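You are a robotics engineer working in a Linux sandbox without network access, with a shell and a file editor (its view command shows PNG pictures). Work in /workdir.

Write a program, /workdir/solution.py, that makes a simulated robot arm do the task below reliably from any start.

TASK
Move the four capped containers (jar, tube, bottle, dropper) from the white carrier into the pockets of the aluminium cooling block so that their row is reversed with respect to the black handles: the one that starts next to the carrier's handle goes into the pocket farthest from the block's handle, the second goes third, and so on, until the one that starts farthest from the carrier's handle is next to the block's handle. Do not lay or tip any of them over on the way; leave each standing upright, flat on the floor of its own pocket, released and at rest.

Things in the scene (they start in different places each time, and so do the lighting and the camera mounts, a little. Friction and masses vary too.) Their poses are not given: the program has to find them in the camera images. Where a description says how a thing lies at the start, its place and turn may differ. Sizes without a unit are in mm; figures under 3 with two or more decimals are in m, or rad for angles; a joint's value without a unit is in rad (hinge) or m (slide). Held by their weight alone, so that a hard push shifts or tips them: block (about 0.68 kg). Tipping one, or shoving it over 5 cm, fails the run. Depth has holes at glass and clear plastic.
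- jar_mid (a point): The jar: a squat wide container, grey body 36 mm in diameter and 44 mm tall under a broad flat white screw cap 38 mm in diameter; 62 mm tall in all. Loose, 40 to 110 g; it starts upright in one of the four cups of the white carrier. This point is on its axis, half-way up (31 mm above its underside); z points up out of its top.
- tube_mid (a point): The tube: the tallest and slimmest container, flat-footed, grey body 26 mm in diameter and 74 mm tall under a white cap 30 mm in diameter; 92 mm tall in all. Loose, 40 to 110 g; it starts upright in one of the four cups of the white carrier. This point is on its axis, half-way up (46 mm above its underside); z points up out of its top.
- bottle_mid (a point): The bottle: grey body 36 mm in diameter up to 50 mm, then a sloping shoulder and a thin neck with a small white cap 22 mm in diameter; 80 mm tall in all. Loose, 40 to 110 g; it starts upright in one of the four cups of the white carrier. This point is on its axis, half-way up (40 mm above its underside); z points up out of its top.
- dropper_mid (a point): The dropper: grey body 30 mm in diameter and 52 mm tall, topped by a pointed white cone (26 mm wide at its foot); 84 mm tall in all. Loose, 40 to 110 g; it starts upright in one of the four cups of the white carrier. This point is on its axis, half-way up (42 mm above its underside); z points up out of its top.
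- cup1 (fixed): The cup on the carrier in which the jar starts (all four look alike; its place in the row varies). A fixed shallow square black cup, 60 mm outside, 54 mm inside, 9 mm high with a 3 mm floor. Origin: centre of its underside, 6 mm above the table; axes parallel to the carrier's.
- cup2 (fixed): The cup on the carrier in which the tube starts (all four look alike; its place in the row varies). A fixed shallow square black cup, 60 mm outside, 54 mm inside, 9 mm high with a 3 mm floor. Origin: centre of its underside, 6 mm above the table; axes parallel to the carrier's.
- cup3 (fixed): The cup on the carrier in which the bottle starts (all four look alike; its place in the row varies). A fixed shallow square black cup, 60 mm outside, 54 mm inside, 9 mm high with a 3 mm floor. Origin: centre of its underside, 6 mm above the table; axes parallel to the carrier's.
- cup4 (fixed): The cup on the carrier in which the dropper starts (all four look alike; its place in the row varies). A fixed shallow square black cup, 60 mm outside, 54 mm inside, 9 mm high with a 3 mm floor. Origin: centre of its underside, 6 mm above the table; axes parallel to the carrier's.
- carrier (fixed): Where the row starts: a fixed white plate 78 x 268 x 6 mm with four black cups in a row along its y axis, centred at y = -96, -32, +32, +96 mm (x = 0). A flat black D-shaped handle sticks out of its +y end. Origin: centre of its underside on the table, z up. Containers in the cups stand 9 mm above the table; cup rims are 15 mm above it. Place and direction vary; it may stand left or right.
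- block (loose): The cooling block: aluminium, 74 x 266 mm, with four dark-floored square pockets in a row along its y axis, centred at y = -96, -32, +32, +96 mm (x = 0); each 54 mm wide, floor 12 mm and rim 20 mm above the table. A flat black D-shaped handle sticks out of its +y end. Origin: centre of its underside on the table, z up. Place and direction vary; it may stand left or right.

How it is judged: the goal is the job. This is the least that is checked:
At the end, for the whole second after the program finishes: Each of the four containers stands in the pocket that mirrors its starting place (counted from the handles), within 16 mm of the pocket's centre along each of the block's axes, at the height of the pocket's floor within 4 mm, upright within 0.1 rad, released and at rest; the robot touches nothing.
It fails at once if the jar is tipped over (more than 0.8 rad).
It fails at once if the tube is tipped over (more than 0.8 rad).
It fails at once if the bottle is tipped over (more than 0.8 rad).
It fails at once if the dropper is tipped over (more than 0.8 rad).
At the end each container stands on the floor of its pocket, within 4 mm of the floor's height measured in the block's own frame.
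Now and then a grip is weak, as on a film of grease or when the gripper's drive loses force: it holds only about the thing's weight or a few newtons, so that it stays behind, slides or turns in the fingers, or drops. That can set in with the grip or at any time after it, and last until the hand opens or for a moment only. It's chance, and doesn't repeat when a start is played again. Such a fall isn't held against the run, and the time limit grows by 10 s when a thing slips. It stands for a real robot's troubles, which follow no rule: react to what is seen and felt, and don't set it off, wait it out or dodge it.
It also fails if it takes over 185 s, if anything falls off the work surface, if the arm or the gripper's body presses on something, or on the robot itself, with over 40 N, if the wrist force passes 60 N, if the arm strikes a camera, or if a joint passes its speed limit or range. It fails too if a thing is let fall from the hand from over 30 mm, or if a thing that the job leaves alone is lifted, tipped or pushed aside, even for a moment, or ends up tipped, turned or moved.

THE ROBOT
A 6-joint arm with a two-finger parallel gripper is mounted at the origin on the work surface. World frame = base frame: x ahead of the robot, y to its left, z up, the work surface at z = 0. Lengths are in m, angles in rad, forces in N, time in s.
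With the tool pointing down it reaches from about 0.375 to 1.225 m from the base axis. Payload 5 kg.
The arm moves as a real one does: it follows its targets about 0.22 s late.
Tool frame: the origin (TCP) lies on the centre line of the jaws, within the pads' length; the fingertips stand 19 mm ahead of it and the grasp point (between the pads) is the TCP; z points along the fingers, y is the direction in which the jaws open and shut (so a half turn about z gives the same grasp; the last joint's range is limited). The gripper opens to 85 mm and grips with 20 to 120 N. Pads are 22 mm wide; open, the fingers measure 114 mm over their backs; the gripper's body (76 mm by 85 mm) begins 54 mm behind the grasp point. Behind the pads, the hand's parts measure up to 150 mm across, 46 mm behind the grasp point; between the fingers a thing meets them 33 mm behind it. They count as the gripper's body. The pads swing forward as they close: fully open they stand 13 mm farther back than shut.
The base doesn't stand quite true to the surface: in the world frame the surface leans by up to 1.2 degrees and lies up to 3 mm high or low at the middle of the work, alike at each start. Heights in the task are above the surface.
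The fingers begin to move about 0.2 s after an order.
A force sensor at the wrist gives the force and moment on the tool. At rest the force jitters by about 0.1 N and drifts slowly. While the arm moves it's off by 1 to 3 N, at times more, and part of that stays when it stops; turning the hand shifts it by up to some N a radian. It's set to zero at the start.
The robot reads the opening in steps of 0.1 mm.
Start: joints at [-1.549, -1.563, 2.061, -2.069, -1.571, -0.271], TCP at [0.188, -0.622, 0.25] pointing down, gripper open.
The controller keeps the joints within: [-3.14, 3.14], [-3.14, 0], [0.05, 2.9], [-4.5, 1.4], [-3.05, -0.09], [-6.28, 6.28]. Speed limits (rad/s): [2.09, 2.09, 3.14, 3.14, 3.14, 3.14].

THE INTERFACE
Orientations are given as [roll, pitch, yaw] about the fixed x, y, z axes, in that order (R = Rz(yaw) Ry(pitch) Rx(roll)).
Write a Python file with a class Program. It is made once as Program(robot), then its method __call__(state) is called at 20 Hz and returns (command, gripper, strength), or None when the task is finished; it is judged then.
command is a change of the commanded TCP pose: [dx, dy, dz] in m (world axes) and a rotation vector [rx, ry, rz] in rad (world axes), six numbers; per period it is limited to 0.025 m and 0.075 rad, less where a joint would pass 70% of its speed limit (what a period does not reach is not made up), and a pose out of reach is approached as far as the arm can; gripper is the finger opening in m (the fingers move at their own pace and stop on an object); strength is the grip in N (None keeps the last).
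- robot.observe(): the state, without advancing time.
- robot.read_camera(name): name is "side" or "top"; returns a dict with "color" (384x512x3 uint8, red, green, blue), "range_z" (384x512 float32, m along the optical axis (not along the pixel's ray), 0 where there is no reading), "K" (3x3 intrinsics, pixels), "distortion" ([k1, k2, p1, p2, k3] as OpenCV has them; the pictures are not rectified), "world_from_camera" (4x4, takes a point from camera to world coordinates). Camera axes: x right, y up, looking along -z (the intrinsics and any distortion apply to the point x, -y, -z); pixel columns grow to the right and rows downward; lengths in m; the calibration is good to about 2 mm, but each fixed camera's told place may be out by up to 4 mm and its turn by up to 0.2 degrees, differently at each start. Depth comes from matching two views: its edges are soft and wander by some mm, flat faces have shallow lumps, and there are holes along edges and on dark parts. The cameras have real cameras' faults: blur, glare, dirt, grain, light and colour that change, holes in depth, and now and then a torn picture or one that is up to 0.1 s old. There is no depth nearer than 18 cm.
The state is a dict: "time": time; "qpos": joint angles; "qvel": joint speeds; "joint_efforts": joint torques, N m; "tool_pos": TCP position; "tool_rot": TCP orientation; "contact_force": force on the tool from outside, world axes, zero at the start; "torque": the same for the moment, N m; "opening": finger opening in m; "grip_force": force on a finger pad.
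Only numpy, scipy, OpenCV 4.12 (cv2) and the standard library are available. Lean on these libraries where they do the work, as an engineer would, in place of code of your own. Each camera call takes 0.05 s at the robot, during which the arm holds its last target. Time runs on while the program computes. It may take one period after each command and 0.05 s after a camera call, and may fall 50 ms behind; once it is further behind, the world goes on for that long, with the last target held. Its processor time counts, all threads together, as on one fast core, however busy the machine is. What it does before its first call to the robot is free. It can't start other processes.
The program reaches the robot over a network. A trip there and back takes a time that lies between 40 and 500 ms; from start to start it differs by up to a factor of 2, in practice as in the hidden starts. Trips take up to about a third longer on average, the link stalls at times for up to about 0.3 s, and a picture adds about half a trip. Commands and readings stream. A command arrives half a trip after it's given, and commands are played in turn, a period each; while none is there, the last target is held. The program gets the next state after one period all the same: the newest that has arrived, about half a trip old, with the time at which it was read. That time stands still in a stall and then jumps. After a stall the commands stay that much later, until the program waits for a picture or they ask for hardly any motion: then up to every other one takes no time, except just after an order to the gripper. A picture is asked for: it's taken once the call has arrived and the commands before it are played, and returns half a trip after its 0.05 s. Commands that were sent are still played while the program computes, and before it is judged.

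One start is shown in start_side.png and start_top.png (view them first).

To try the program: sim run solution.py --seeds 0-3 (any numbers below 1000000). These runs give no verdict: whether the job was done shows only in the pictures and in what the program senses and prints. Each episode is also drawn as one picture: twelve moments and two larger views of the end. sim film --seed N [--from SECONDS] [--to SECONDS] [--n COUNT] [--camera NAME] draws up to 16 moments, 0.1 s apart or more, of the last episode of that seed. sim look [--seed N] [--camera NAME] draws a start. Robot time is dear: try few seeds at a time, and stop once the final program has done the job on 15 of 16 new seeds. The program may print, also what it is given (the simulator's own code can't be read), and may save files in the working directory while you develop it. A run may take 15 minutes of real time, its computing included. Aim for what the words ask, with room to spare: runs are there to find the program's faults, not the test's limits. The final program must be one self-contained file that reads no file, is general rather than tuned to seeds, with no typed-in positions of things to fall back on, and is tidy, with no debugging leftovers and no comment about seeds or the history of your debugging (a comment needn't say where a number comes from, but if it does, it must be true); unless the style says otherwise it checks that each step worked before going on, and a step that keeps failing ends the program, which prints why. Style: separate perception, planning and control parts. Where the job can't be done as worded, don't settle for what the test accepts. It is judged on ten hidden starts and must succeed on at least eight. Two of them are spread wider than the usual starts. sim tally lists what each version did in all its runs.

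View /workdir/start_side.png

View /workdir/start_top.png

```bash
cd /workdir; ls -la; sim --help; sim run --help; sim look --help; sim film --help; nproc; python3 -c "import matplotlib; print(1)"; python3 -V
```

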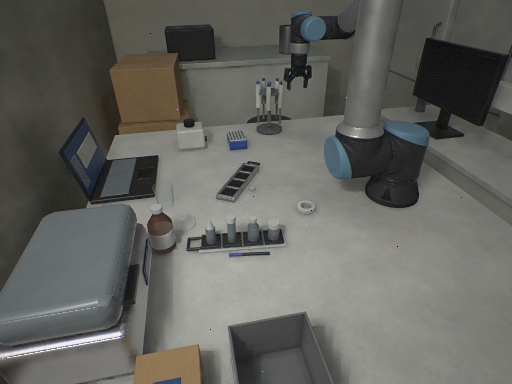

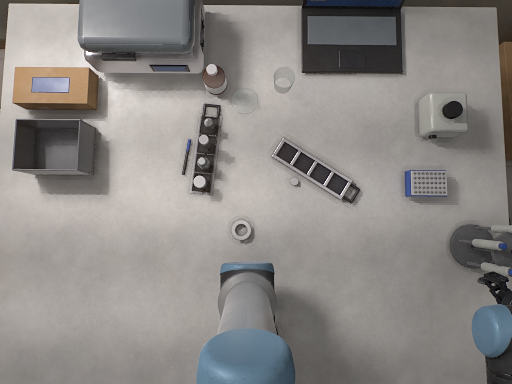

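```text
total 500
drwxr-xr-x  3 agent agent   4096 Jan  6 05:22 .
drwxr-xr-x 23 root  root    4096 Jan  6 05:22 ..
drwxr-xr-x  2 agent agent   4096 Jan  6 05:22 pics
-rw-r--r--  1 agent agent 251000 Jan  1  1970 start_side.png
-rw-r--r--  1 agent agent 244043 Jan  1  1970 start_top.png
usage: sim [-h] {run,look,film,tally} ...

positional arguments:
  {run,look,film,tally}

options:
  -h, --help            show this help message and exit
usage: sim run [-h] [--seeds SEEDS] [--film] program

positional arguments:
  program

options:
  -h, --help     show this help message and exit
  --seeds SEEDS
  --film
usage: sim look [-h] [--seed SEED] [--camera CAMERA]

options:
  -h, --help       show this help message and exit
  --seed SEED
  --camera CAMERA
usage: sim film [-h] [--seed SEED] [--from START] [--to STOP] [--n N]
                [--camera CAMERA]

options:
  -h, --help       show this help message and exit
  --seed SEED
  --from START
  --to STOP
  --n N
  --camera CAMERA
4
Python 3.13.15
Traceback (most recent call last):
  File "<string>", line 1, in <module>
    import matplotlib; print(1)
    ^^^^^^^^^^^^^^^^^
ModuleNotFoundError: No module named 'matplotlib'
```

```bash
cd /workdir; mkdir -p data; cat > cap.py <<'E'
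import numpy as np, pickle, time, os
class Program:
    def __init__(s, robot):
        s.r=robot
    def __call__(s, st):
        print({k:np.round(v,4) for k,v in st.items()})
        fr={'top':[], 'side':[]}
        for i in range(5):
            for c in fr:
                fr[c].append(s.r.read_camera(c))
        print(s.r.observe()['time'])
        for c in fr: print(c, fr[c][0]['K'], fr[c][0]['distortion'], fr[c][0]['world_from_camera'], fr[c][0].keys())
        n=len(os.listdir('data'))
        pickle.dump(fr,open('data/cap_%02d.pkl'%n,'wb'))
        return None
E
time sim run cap.py --seeds 0-3; ls data pics; sim tally
```

```text
seed 0: ran (3.3 s)
  peaks (forces smoothed over 0.04 s; joint_speed as a share of its limit): {'wrist_N': 0.03, 'joint_speed': 0.0}
  printed:
    {'time': np.float64(0.0), 'qpos': array([-1.549 , -1.5633,  2.0612, -2.0688, -1.5708, -0.271 ]), 'qvel': array([ 0.0009, -0.0006, -0.0019, -0.0008, -0.0018, -0.    ]), 'joint_efforts': array([-7.13200e-01, -4.09498e+01, -4.18173e+01, -4.16320e+00,
           -1.45000e-02,  7.10000e-03]), 'tool_pos': array([ 0.1876, -0.6223,  0.2503]), 'tool_rot': array([ 3.1416e+00, -1.0000e-04, -1.2780e+00]), 'contact_force': array([0., 0., 0.]), 'torque': array([-0.0001, -0.0011,  0.0006]), 'grip_force': np.float64(0.0), 'opening': np.float64(0.0854)}
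    1.95
    top [[391.672   0.    253.028]
     [  0.    391.672 173.652]
     [  0.      0.      1.   ]] [0. 0. 0. 0. 0.] [[-0.00589588  0.99432996 -0.1061752   0.38203358]
     [-0.99988419 -0.00735166 -0.01332486 -0.03552917]
     [-0.01402987  0.10608435  0.99425815  1.28985733]
     [ 0.          0.          0.          1.        ]] dict_keys(['color', 'range_z', 'K', 'distortion', 'world_from_camera'])
    side [[329.744   0.    255.5  ]
     [  0.    329.744 191.5  ]
     [  0.      0.      1.   ]] [-0.  0.  0.  0.  0.] [[-0.98501468 -0.08075761  0.15239516  0.69016437]
     [ 0.17182625 -0.53580283  0.8266747   0.92738198]
     [ 0.01489348  0.84047221  0.54164993  0.68367039]
     [ 0.          0.          0.          1.        ]] dict_keys(['color', 'range_z', 'K', 'distortion', 'world_from_camera'])
seed 1: ran (3.58 s)
  peaks (forces smoothed over 0.04 s; joint_speed as a share of its limit): {'wrist_N': 0.03, 'joint_speed': 0.0}
  printed:
    {'time': np.float64(0.0), 'qpos': array([-1.549 , -1.5633,  2.0612, -2.0688, -1.5708, -0.271 ]), 'qvel': array([-0.0005,  0.0003, -0.0016, -0.0001,  0.002 ,  0.0017]), 'joint_efforts': array([-7.09400e-01, -4.09730e+01, -4.18086e+01, -4.16060e+00,
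            5.10000e-03,  1.65000e-02]), 'tool_pos': array([ 0.1876, -0.6224,  0.2503]), 'tool_rot': array([ 3.1416e+00, -1.0000e-04, -1.2780e+00]), 'contact_force': array([0., 0., 0.]), 'torque': array([0.0125, 0.0083, 0.0047]), 'grip_force': np.float64(0.0), 'opening': np.float64(0.0854)}
    2.2167
    top [[391.672   0.    253.028]
     [  0.    391.672 173.652]
     [  0.      0.      1.   ]] [0. 0. 0. 0. 0.] [[-0.02010843  0.99320182 -0.1146551   0.36690476]
     [-0.99963666 -0.02203145 -0.01552958 -0.02607211]
     [-0.01795003  0.11430116  0.99328397  1.3125938 ]
     [ 0.          0.          0.          1.        ]] dict_keys(['color', 'range_z', 'K', 'distortion', 'world_from_camera'])
    side [[329.744   0.    255.5  ]
     [  0.    329.744 191.5  ]
     [  0.      0.      1.   ]] [-0.  0.  0.  0.  0.] [[-0.97994478 -0.12589362  0.15446364  0.68961459]
     [ 0.19819179 -0.53526057  0.82110666  0.94169174]
     [-0.02069379  0.83525261  0.54947688  0.69807533]
     [ 0.          0.          0.          1.        ]] dict_keys(['color', 'range_z', 'K', 'distortion', 'world_from_camera'])
seed 2: ran (3.18 s)
  peaks (forces smoothed over 0.04 s; joint_speed as a share of its limit): {'wrist_N': 0.03, 'joint_speed': 0.0}
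  printed:
    {'time': np.float64(0.0), 'qpos': array([-1.549 , -1.5633,  2.0612, -2.0688, -1.5708, -0.271 ]), 'qvel': array([-0.0007, -0.0009,  0.0014,  0.0007,  0.0011, -0.0015]), 'joint_efforts': array([-7.13100e-01, -4.09886e+01, -4.18180e+01, -4.16360e+00,
           -1.28000e-02, -1.27000e-02]), 'tool_pos': array([ 0.1876, -0.6223,  0.2503]), 'tool_rot': array([ 3.1416e+00, -1.0000e-04, -1.2780e+00]), 'contact_force': array([0., 0., 0.]), 'torque': array([-0.0002,  0.0018,  0.0014]), 'grip_force': np.float64(0.0), 'opening': np.float64(0.0854)}
    1.8417
    top [[391.672   0.    253.028]
     [  0.    391.672 173.652]
     [  0.      0.      1.   ]] [0. 0. 0. 0. 0.] [[ 0.01480875  0.99382125 -0.11000013  0.37656713]
     [-0.99984876  0.01572152  0.00743525 -0.00821178]
     [ 0.00911868  0.10987339  0.99390376  1.31599392]
     [ 0.          0.          0.          1.        ]] dict_keys(['color', 'range_z', 'K', 'distortion', 'world_from_camera'])
    side [[329.744   0.    255.5  ]
     [  0.    329.744 191.5  ]
     [  0.      0.      1.   ]] [-0.  0.  0.  0.  0.] [[-0.98735281 -0.08615987  0.13308233  0.68524381]
     [ 0.15851553 -0.55077699  0.81946173  0.94405067]
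     [ 0.00269396  0.83019346  0.55746889  0.71950005]
     [ 0.          0.          0.          1.        ]] dict_keys(['color', 'range_z', 'K', 'distortion', 'world_from_camera'])
seed 3: ran (3.51 s)
  peaks (forces smoothed over 0.04 s; joint_speed as a share of its limit): {'wrist_N': 0.03, 'joint_speed': 0.0}
  printed:
    {'time': np.float64(0.0), 'qpos': array([-1.549 , -1.5633,  2.0612, -2.0688, -1.5708, -0.271 ]), 'qvel': array([-0.0011,  0.001 ,  0.0003,  0.0011, -0.0006, -0.0011]), 'joint_efforts': array([-7.27900e-01, -4.10148e+01, -4.18220e+01, -4.14370e+00,
           -4.50000e-03, -2.50000e-03]), 'tool_pos': array([ 0.1876, -0.6224,  0.2503]), 'tool_rot': array([-3.1416e+00, -1.0000e-04, -1.2780e+00]), 'contact_force': array([0., 0., 0.]), 'torque': array([-0.0098,  0.0015,  0.0075]), 'grip_force': np.float64(0.0), 'opening': np.float64(0.0854)}
    2.15
    top [[391.672   0.    253.028]
     [  0.    391.672 173.652]
     [  0.      0.      1.   ]] [0. 0. 0. 0. 0.] [[ 0.02336222  0.99630979 -0.08258944  0.38982436]
     [-0.99943371  0.02127438 -0.02607015 -0.02515401]
     [-0.0242169   0.08315173  0.99624261  1.31711345]
     [ 0.          0.          0.          1.        ]] dict_keys(['color', 'range_z', 'K', 'distortion', 'world_from_camera'])
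    side [[329.744   0.    255.5  ]
     [  0.    329.744 191.5  ]
     [  0.      0.      1.   ]] [-0.  0.  0.  0.  0.] [[-0.98553085 -0.08339362  0.14756167  0.66975596]
     [ 0.16939555 -0.51459206  0.84053564  0.94932095]
     [ 0.00583875  0.8533701   0.52127285  0.68368445]
     [ 0.          0.          0.          1.        ]] dict_keys(['color', 'range_z', 'K', 'distortion', 'world_from_camera'])
4 run
data:
cap_00.pkl
cap_01.pkl
cap_02.pkl
cap_03.pkl

pics:
version 1, cap.py: 4 runs, on seeds 0-3; peak wrist force 0 N, highest fall 0 mm, largest shift of a thing to be left alone 0 mm
The program as it stands hasn't run.

real	0m6.955s
user	0m0.019s
sys	0m0.007s
```

```bash
cd /workdir; sim run cap.py --seeds 4-11 | grep -c ran; cat > viz.py <<'E'
import numpy as np, pickle, cv2, sys
def cloud(f,d=None):
    K=f['K'];T=f['world_from_camera']; d=f['range_z'] if d is None else d
    v,u=np.mgrid[:384,:512]
    P=np.stack([(u-K[0,2])/K[0,0]*d,-(v-K[1,2])/K[1,1]*d,-d],-1)
    return P@T[:3,:3].T+T[:3,3]
if __name__=='__main__':
  ims=[]
  for n in range(12):
    fr=pickle.load(open('data/cap_%02d.pkl'%n,'rb'))
    ims.append(fr['top'][0]['color'][20:280,80:430,::-1])
  cv2.imwrite('v.png',cv2.resize(np.vstack([np.hstack(ims[i*4:i*4+4]) for i in range(3)]),None,fx=1.3,fy=1.3,interpolation=cv2.INTER_CUBIC))
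  fr=pickle.load(open('data/cap_00.pkl','rb'))
  rows=[]
  for c,sl in (('top',np.s_[85:225,170:380]),('side',np.s_[140:280,130:340])):
    f=fr[c][0]
    z=cloud(f)[...,2]; zc=cv2.applyColorMap(np.clip((z+.02)/.13*255,0,255).astype(np.uint8),cv2.COLORMAP_TURBO); zc[f['range_z']==0]=0
    rows.append(np.hstack([cv2.resize(f['color'][sl][...,::-1],None,fx=4,fy=4,interpolation=cv2.INTER_CUBIC),cv2.resize(zc[sl],None,fx=4,fy=4,interpolation=cv2.INTER_NEAREST)]))
  cv2.imwrite('v2.png',np.vstack(rows))
E
python3 viz.py
```

View /workdir/v.png

View /workdir/v2.png

```text
24
```

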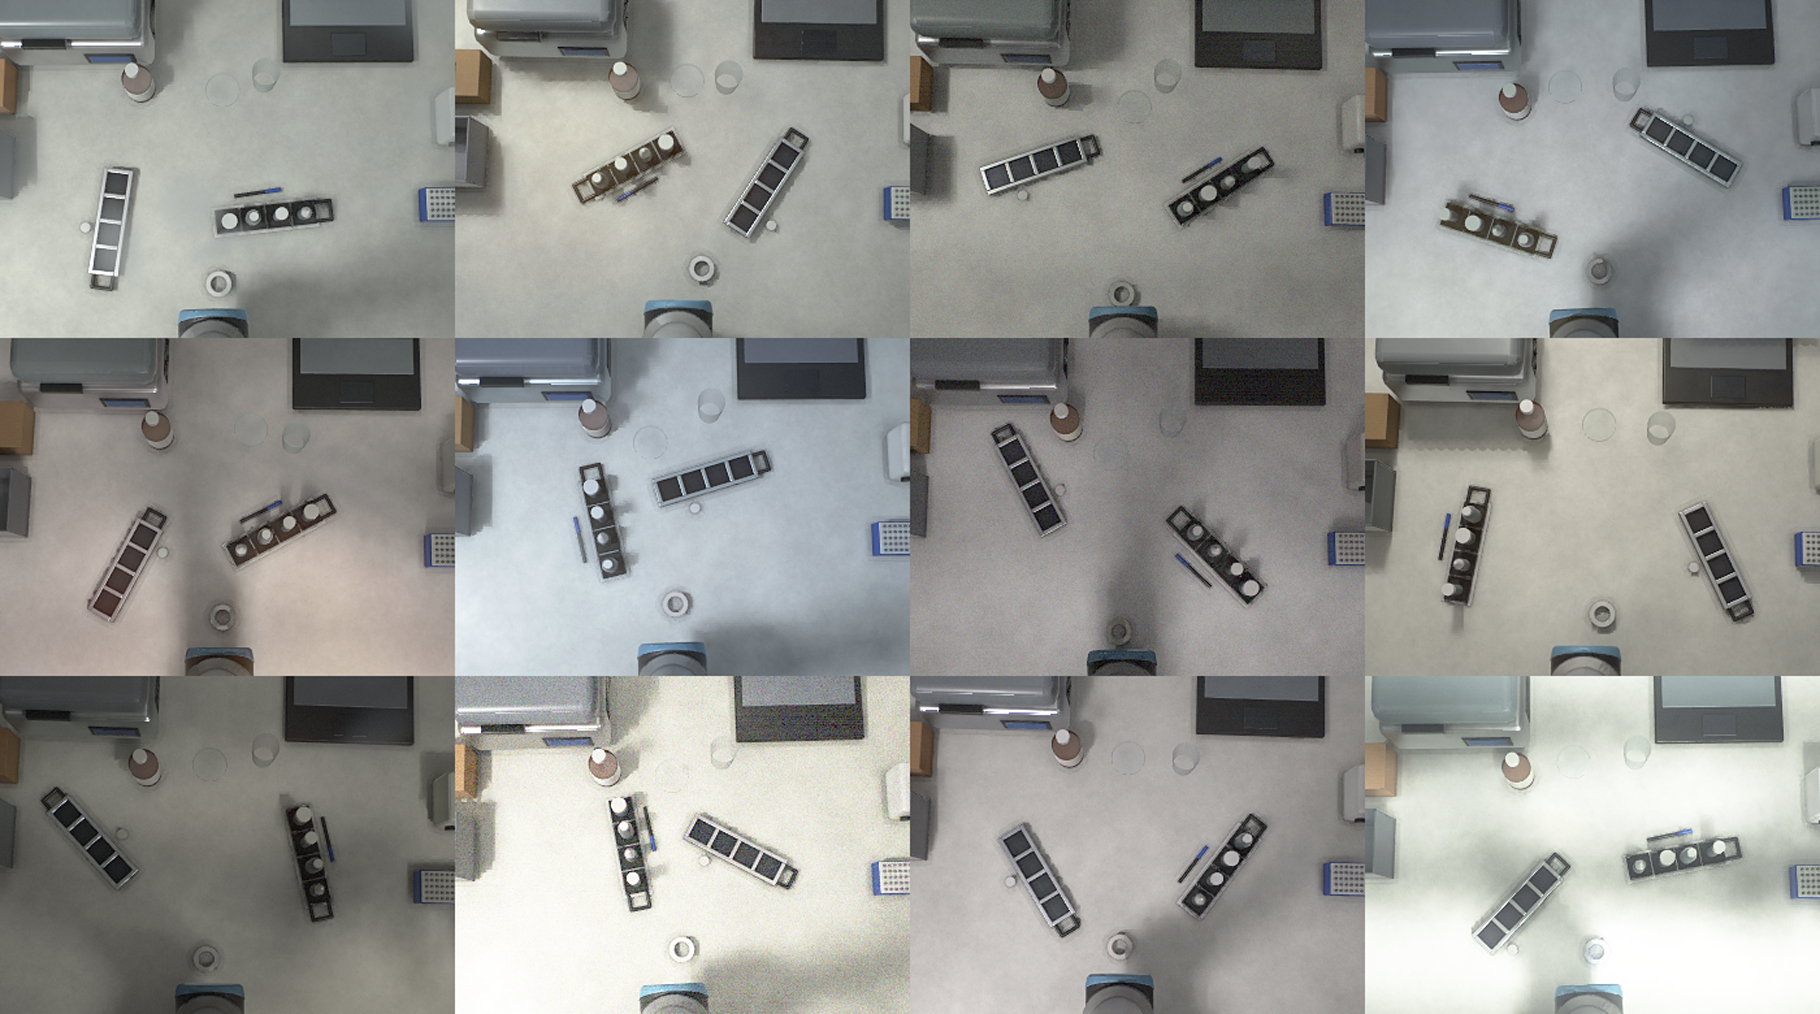

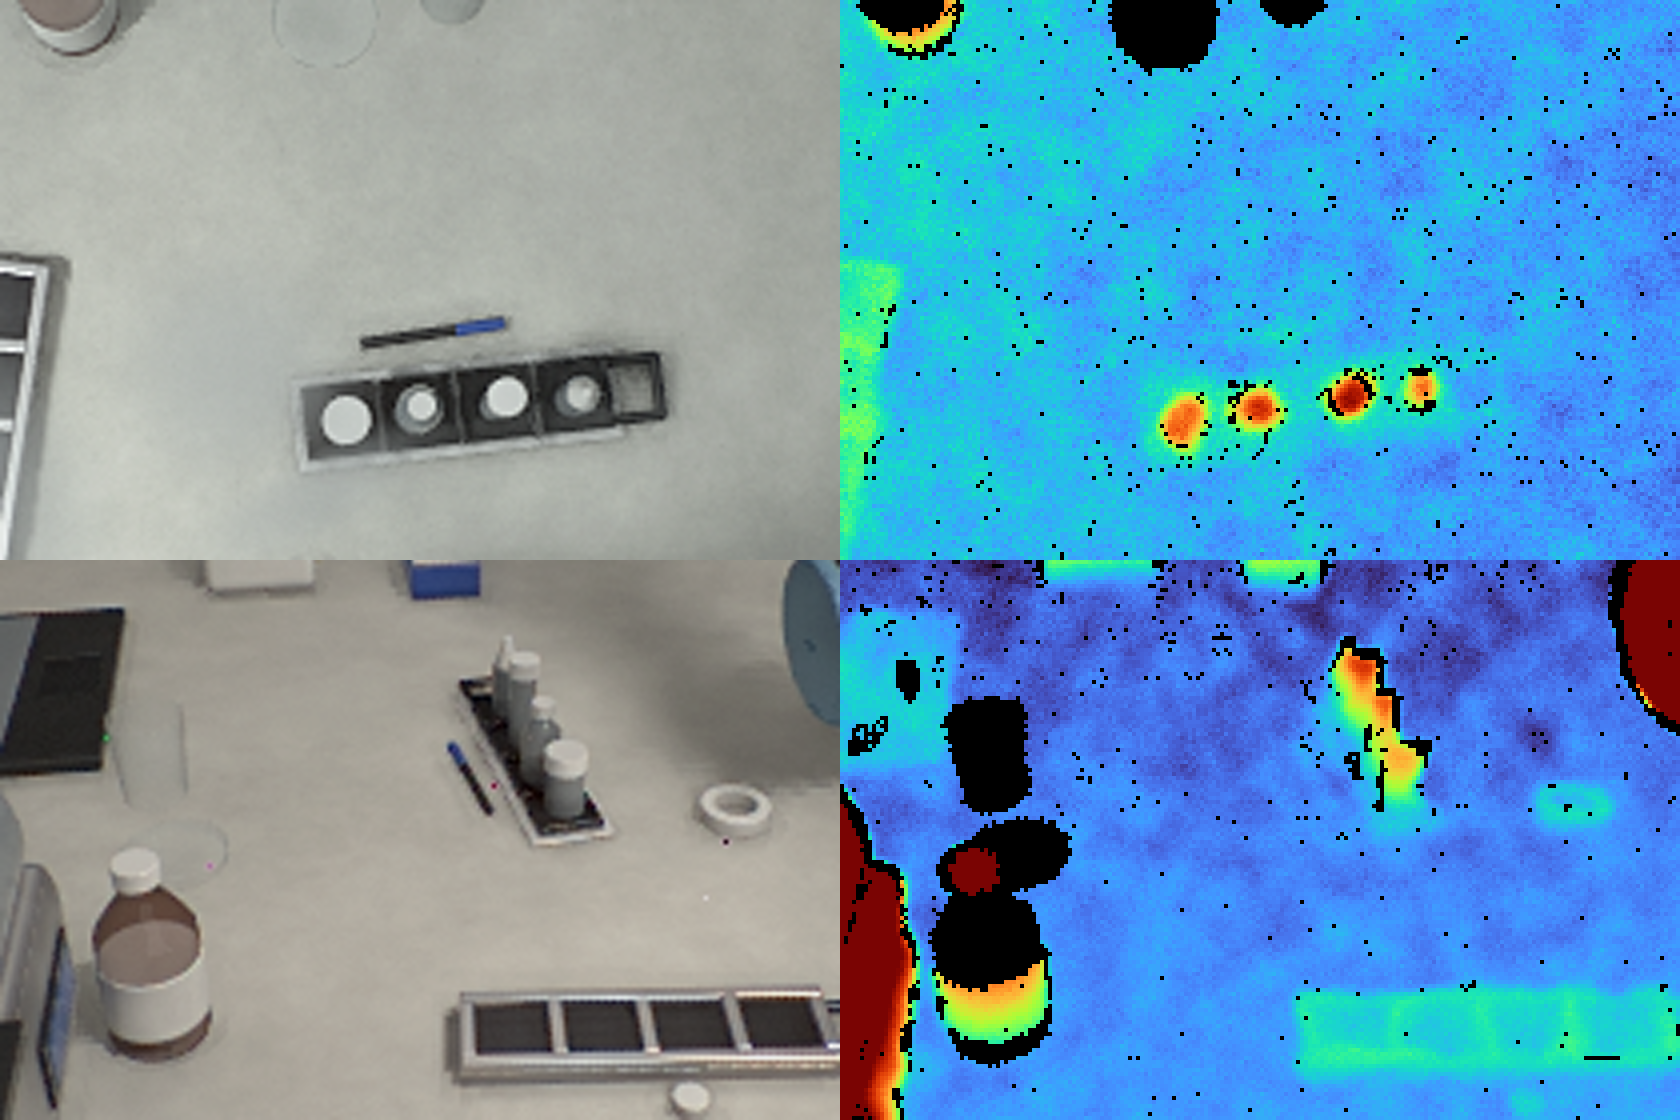

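```bash
cd /workdir; cat > viz2.py <<'E'
import numpy as np, pickle, cv2
from viz import cloud
np.set_printoptions(precision=4,suppress=True)
def med(fs):
    d=np.stack([f['range_z'] for f in fs]); d=np.where(d>0,d,np.nan)
    import warnings; warnings.simplefilter('ignore')
    return np.median(np.stack([f['color'] for f in fs]),0).astype(np.uint8), np.nan_to_num(np.nanmedian(d,0))
ims=[]
for n in range(12):
    fr=pickle.load(open('data/cap_%02d.pkl'%n,'rb'))
    out=[]
    for c in ('top','side'):
        col,d=med(fr[c]); P=cloud(fr[c][0],d)
        m=(d>0)&(P[...,0]>.3)&(P[...,0]<.9)&(abs(P[...,1])<.5)&(abs(P[...,2])<.03)
        Q=P[m]; A=np.c_[Q[:,0]-.6,Q[:,1],np.ones(len(Q))]; k=np.ones(len(Q),bool)
        for t in (.015,.008,.005,.005,.005):
            p=np.linalg.lstsq(A[k],Q[k,2],rcond=None)[0]; r=Q[:,2]-A@p; k=abs(r)<t
        out+= [p, round(r[k].std(),4)]
    print(n,*out, [round(f['color'].mean(),1) for f in fr['top']], fr['top'][0]['distortion'],fr['side'][0]['distortion'])
    ims.append(med(fr['top'])[0][70:230,125:385,::-1])
for k in range(2):
  cv2.imwrite('v%d.png'%k,cv2.resize(np.vstack([np.hstack(ims[k*6+i*2:k*6+i*2+2]) for i in range(3)]),None,fx=3.5,fy=3.5,interpolation=cv2.INTER_CUBIC))
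E
python3 viz2.py
```

View /workdir/v0.png

View /workdir/v1.png

```text
0 [0.0047 0.0172 0.0121] 0.0022 [-0.0003  0.0174  0.0015] 0.0019 [np.float64(146.9), np.float64(146.9), np.float64(151.5), np.float64(146.9), np.float64(153.5)] [0. 0. 0. 0. 0.] [-0.  0.  0.  0.  0.]
1 [0.0053 0.0131 0.0092] 0.0023 [0.005  0.0126 0.005 ] 0.0019 [np.float64(142.4), np.float64(142.3), np.float64(142.4), np.float64(142.3), np.float64(138.4)] [0. 0. 0. 0. 0.] [-0.  0.  0.  0.  0.]
2 [ 0.007   0.0155 -0.0003] 0.0023 [ 0.0079  0.017  -0.0039] 0.002 [np.float64(115.3), np.float64(119.0), np.float64(117.6), np.float64(114.3), np.float64(115.2)] [0. 0. 0. 0. 0.] [-0.  0.  0.  0.  0.]
3 [0.0015 0.019  0.0039] 0.0023 [0.0037 0.0156 0.0025] 0.002 [np.float64(140.6), np.float64(140.6), np.float64(136.5), np.float64(140.6), np.float64(140.6)] [0. 0. 0. 0. 0.] [-0.  0.  0.  0.  0.]
4 [ 0.0035  0.015  -0.0036] 0.0023 [ 0.0026  0.0169 -0.0031] 0.002 [np.float64(132.3), np.float64(127.4), np.float64(127.5), np.float64(124.0), np.float64(128.5)] [0. 0. 0. 0. 0.] [-0.  0.  0.  0.  0.]
5 [0.0044 0.0168 0.0056] 0.0023 [0.0047 0.0172 0.0024] 0.002 [np.float64(157.2), np.float64(157.2), np.float64(157.2), np.float64(154.1), np.float64(157.2)] [0. 0. 0. 0. 0.] [-0.  0.  0.  0.  0.]
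6 [0.0042 0.0126 0.0022] 0.0022 [0.0076 0.0145 0.0031] 0.0019 [np.float64(118.8), np.float64(121.4), np.float64(121.4), np.float64(120.7), np.float64(121.6)] [0. 0. 0. 0. 0.] [-0.  0.  0.  0.  0.]
7 [0.0065 0.0155 0.0013] 0.0022 [0.0042 0.0164 0.0005] 0.002 [np.float64(138.7), np.float64(138.8), np.float64(136.6), np.float64(137.4), np.float64(138.8)] [0. 0. 0. 0. 0.] [-0.  0.  0.  0.  0.]
8 [0.0044 0.0163 0.007 ] 0.0022 [0.0025 0.0144 0.0013] 0.002 [np.float64(96.8), np.float64(99.4), np.float64(100.0), np.float64(99.9), np.float64(98.3)] [0. 0. 0. 0. 0.] [-0.  0.  0.  0.  0.]
9 [0.0057 0.0154 0.0007] 0.0023 [ 0.0015  0.019  -0.0056] 0.002 [np.float64(195.2), np.float64(196.7), np.float64(194.4), np.float64(193.4), np.float64(197.4)] [0. 0. 0. 0. 0.] [-0.  0.  0.  0.  0.]
10 [ 0.0029  0.018  -0.0019] 0.0023 [ 0.0032  0.0186 -0.0006] 0.0019 [np.float64(144.4), np.float64(151.0), np.float64(153.4), np.float64(153.9), np.float64(153.4)] [0. 0. 0. 0. 0.] [-0.  0.  0.  0.  0.]
11 [0.0013 0.0146 0.0059] 0.0023 [0.0041 0.0165 0.006 ] 0.002 [np.float64(205.7), np.float64(212.4), np.float64(208.1), np.float64(207.8), np.float64(208.1)] [0. 0. 0. 0. 0.] [-0.  0.  0.  0.  0.]
```

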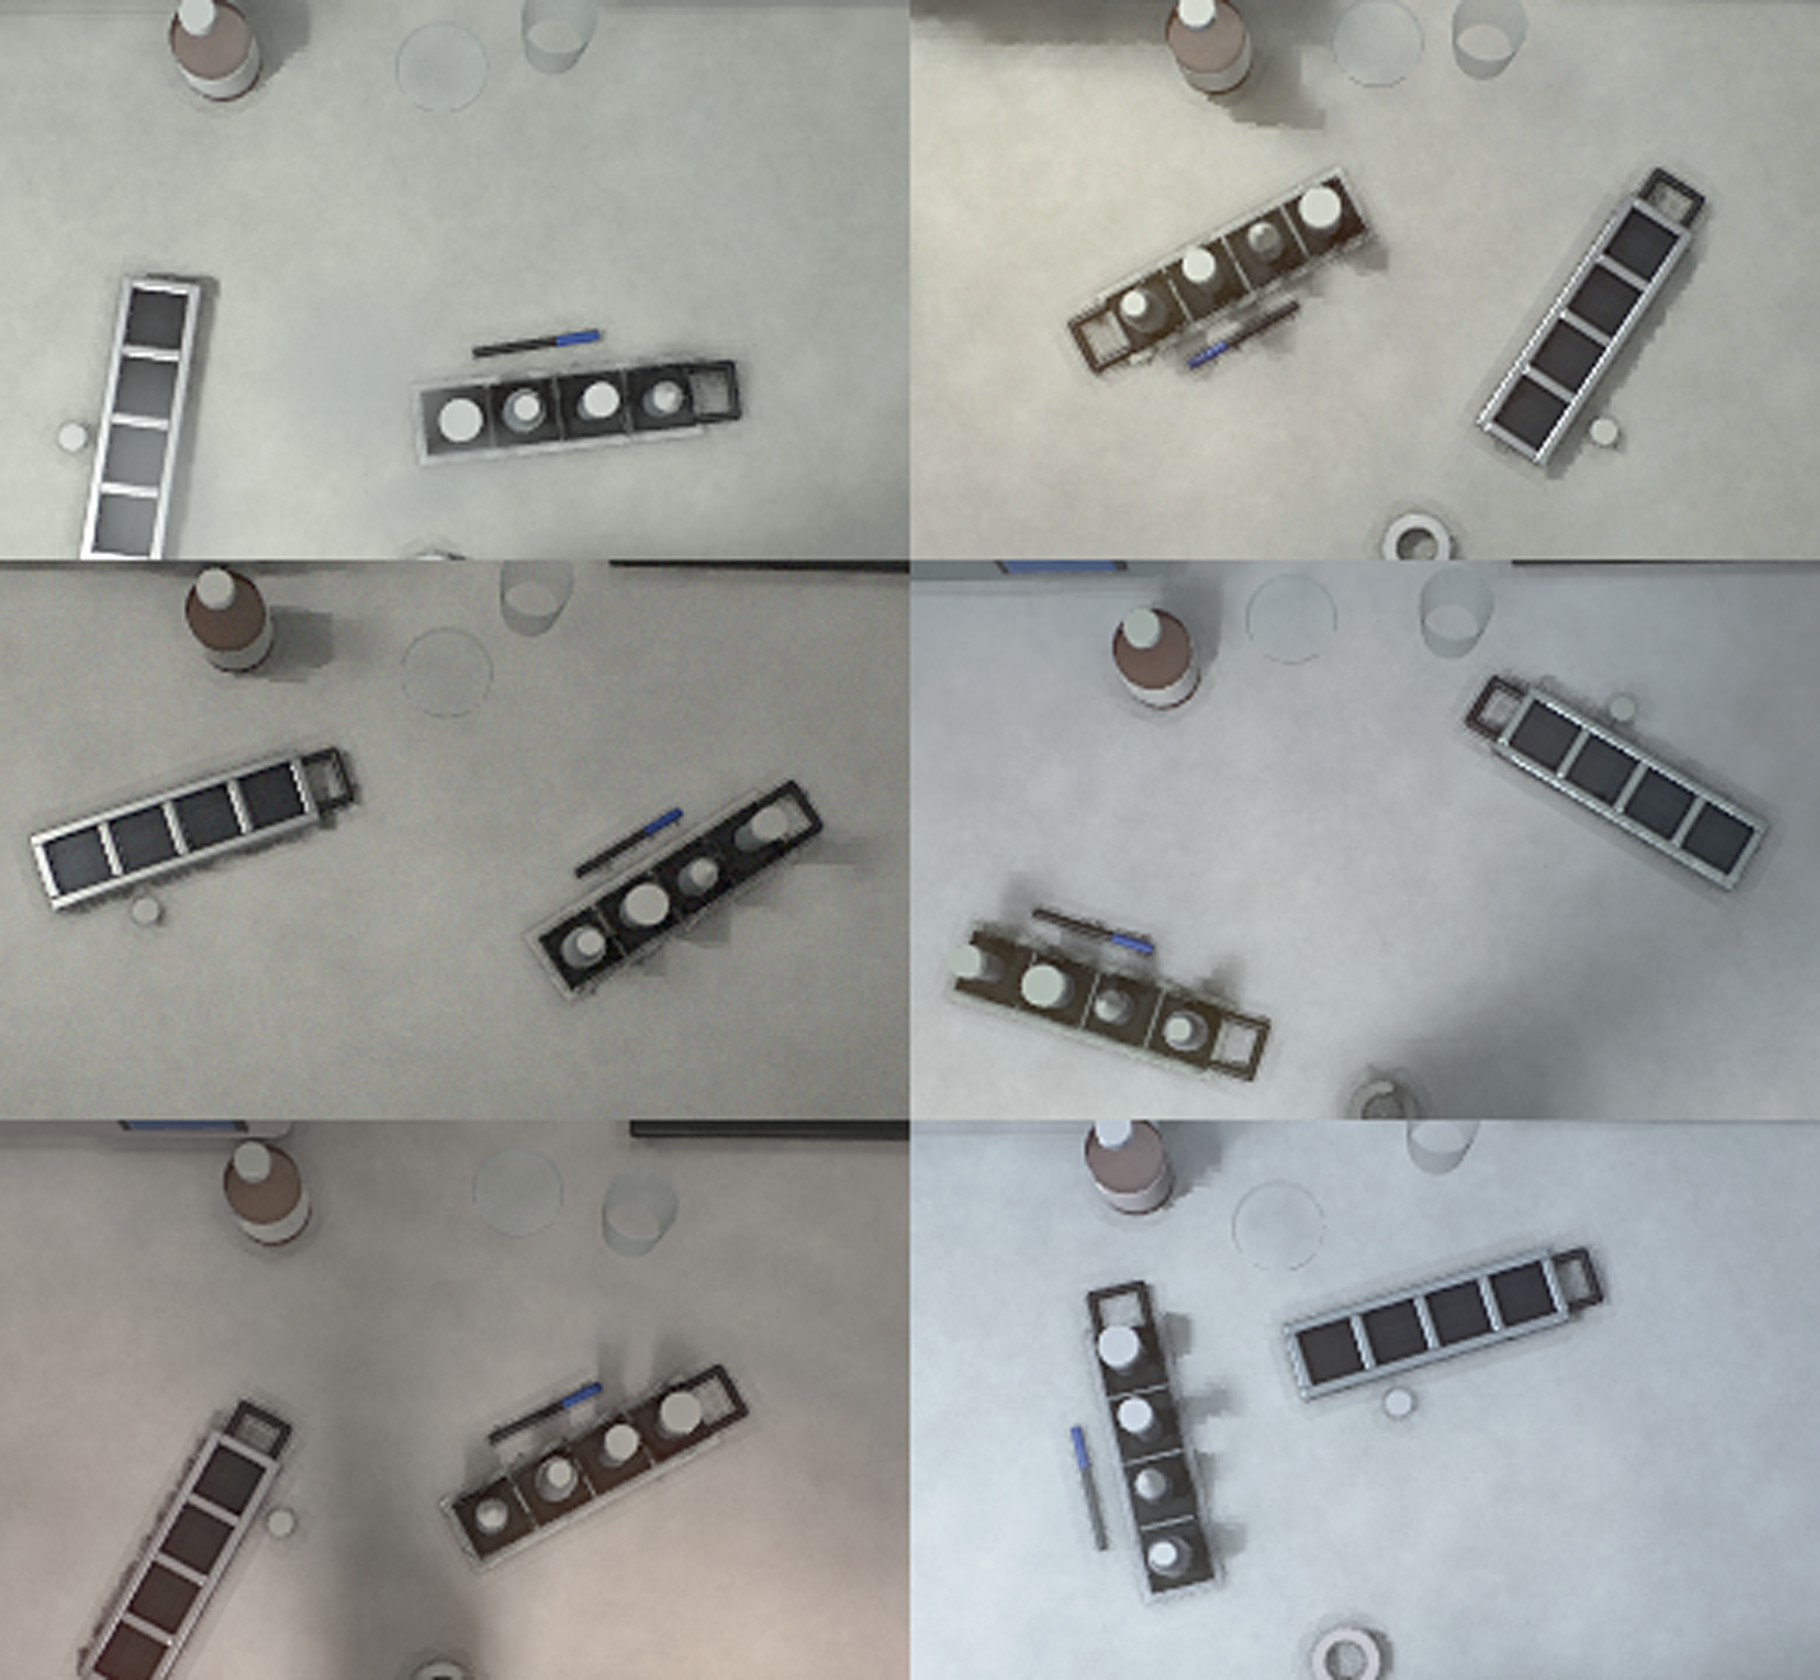

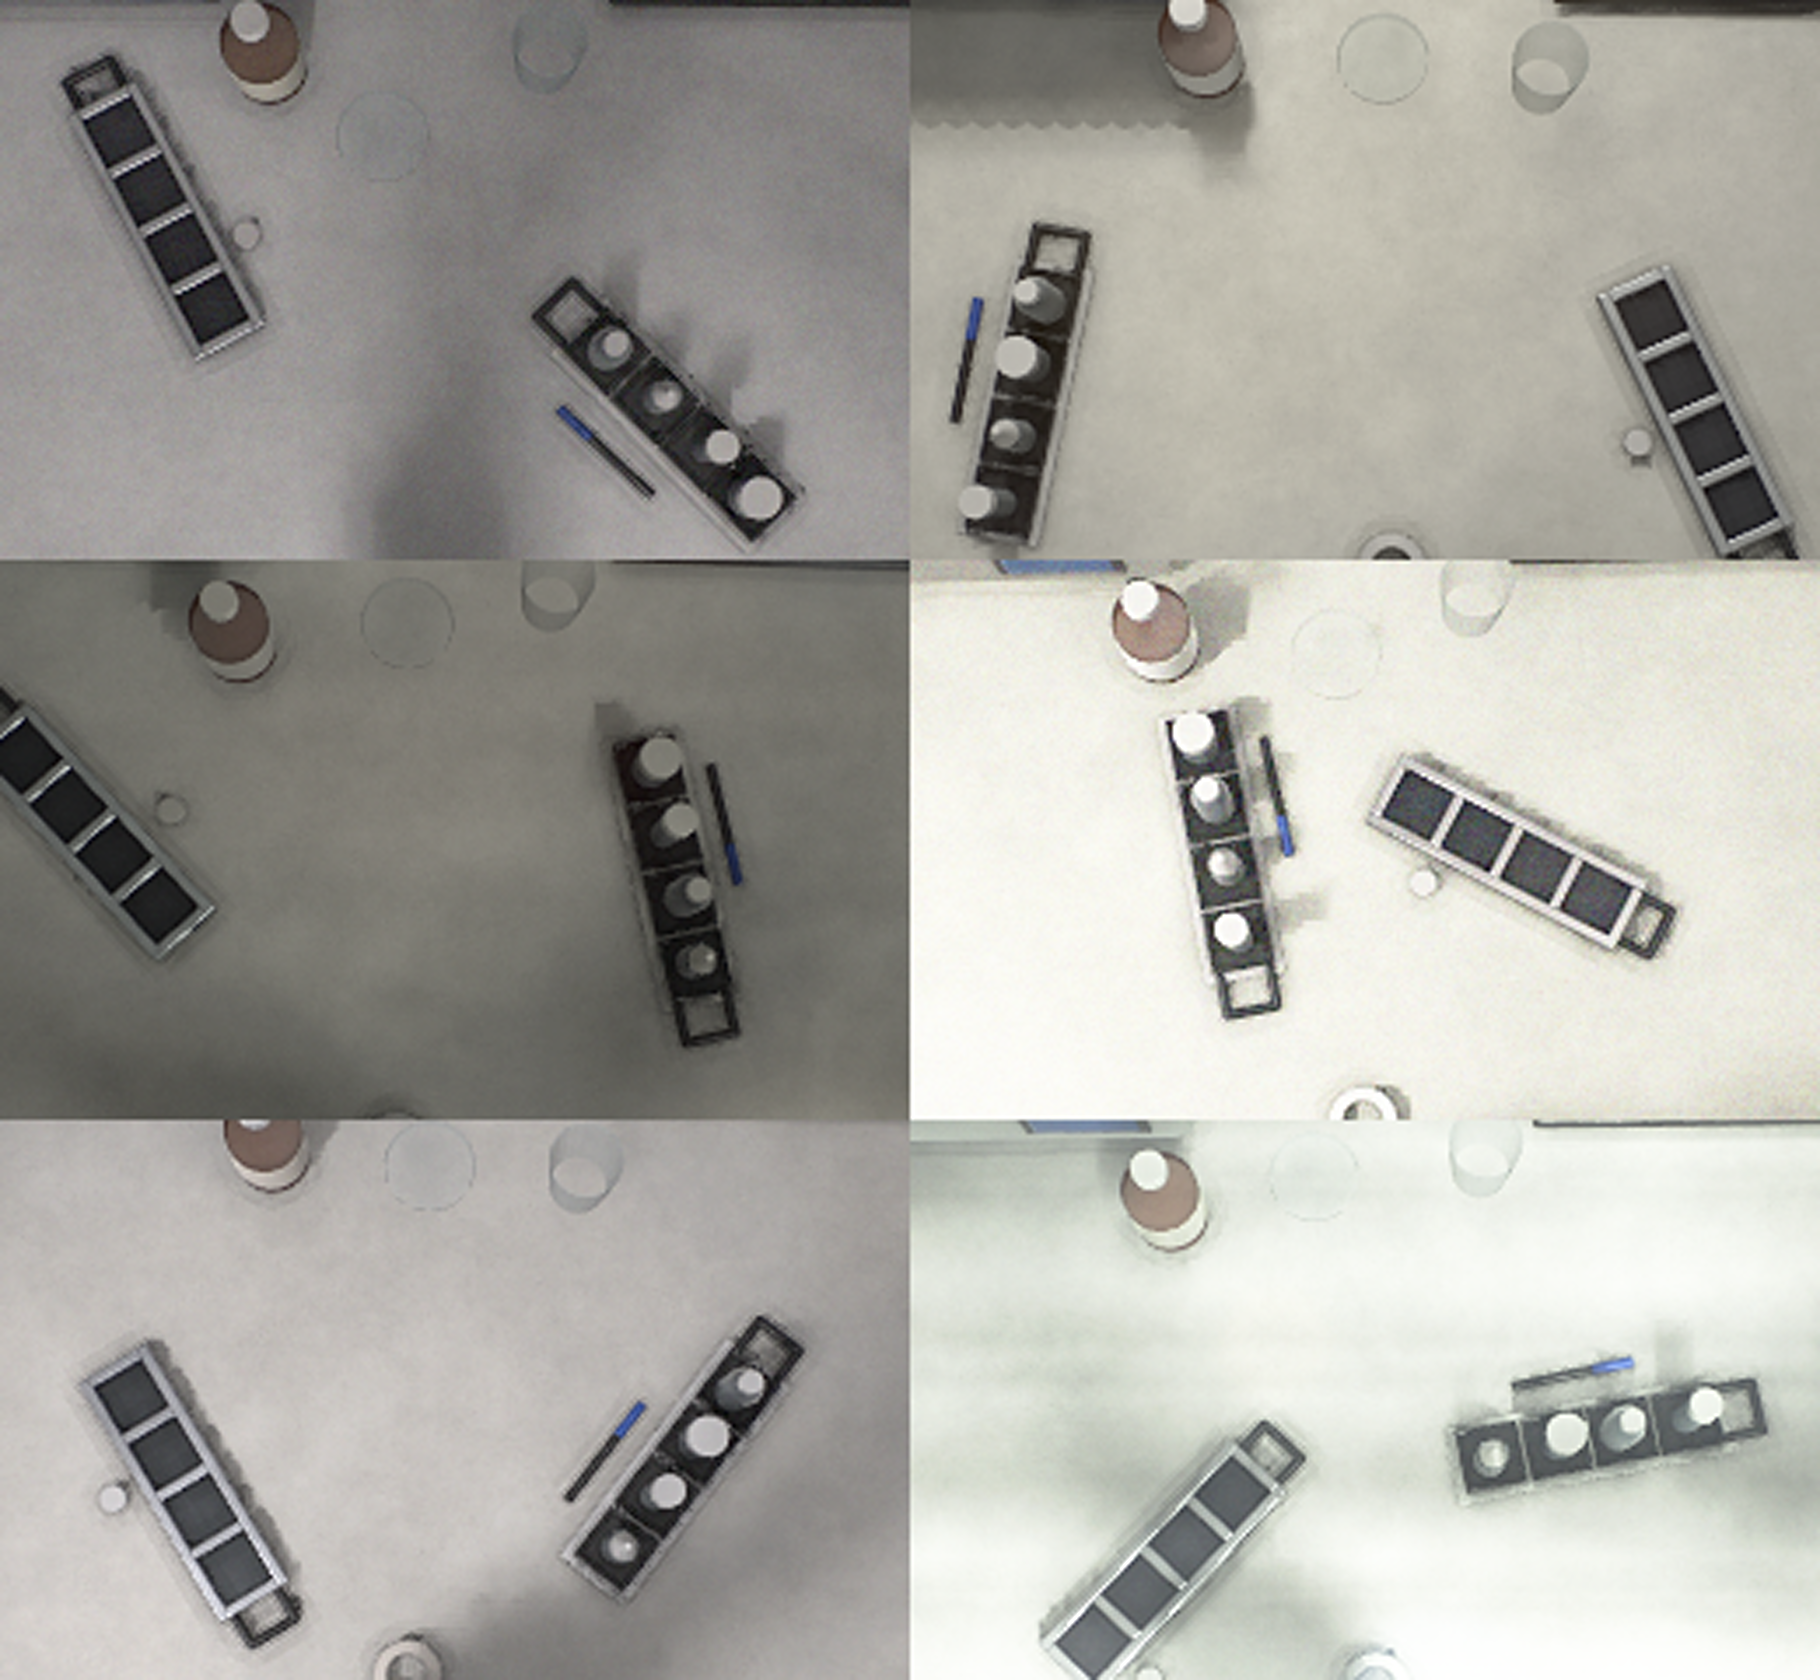

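```bash
cd /workdir; cat > viz3.py <<'E'
import numpy as np, pickle, cv2
ims=[]
for n in (1,2,3,6,8,9,10,11):
    fr=pickle.load(open('data/cap_%02d.pkl'%n,'rb'))
    ims.append(np.median([f['color'] for f in fr['side']],0).astype(np.uint8)[150:290,150:345,::-1])
ims.append(ims[0]*0)
cv2.imwrite('v0.png',cv2.resize(np.vstack([np.hstack(ims[i*3:i*3+3]) for i in range(3)]),None,fx=3.4,fy=3.4,interpolation=cv2.INTER_CUBIC))
E
python3 viz3.py
```

View /workdir/v0.png

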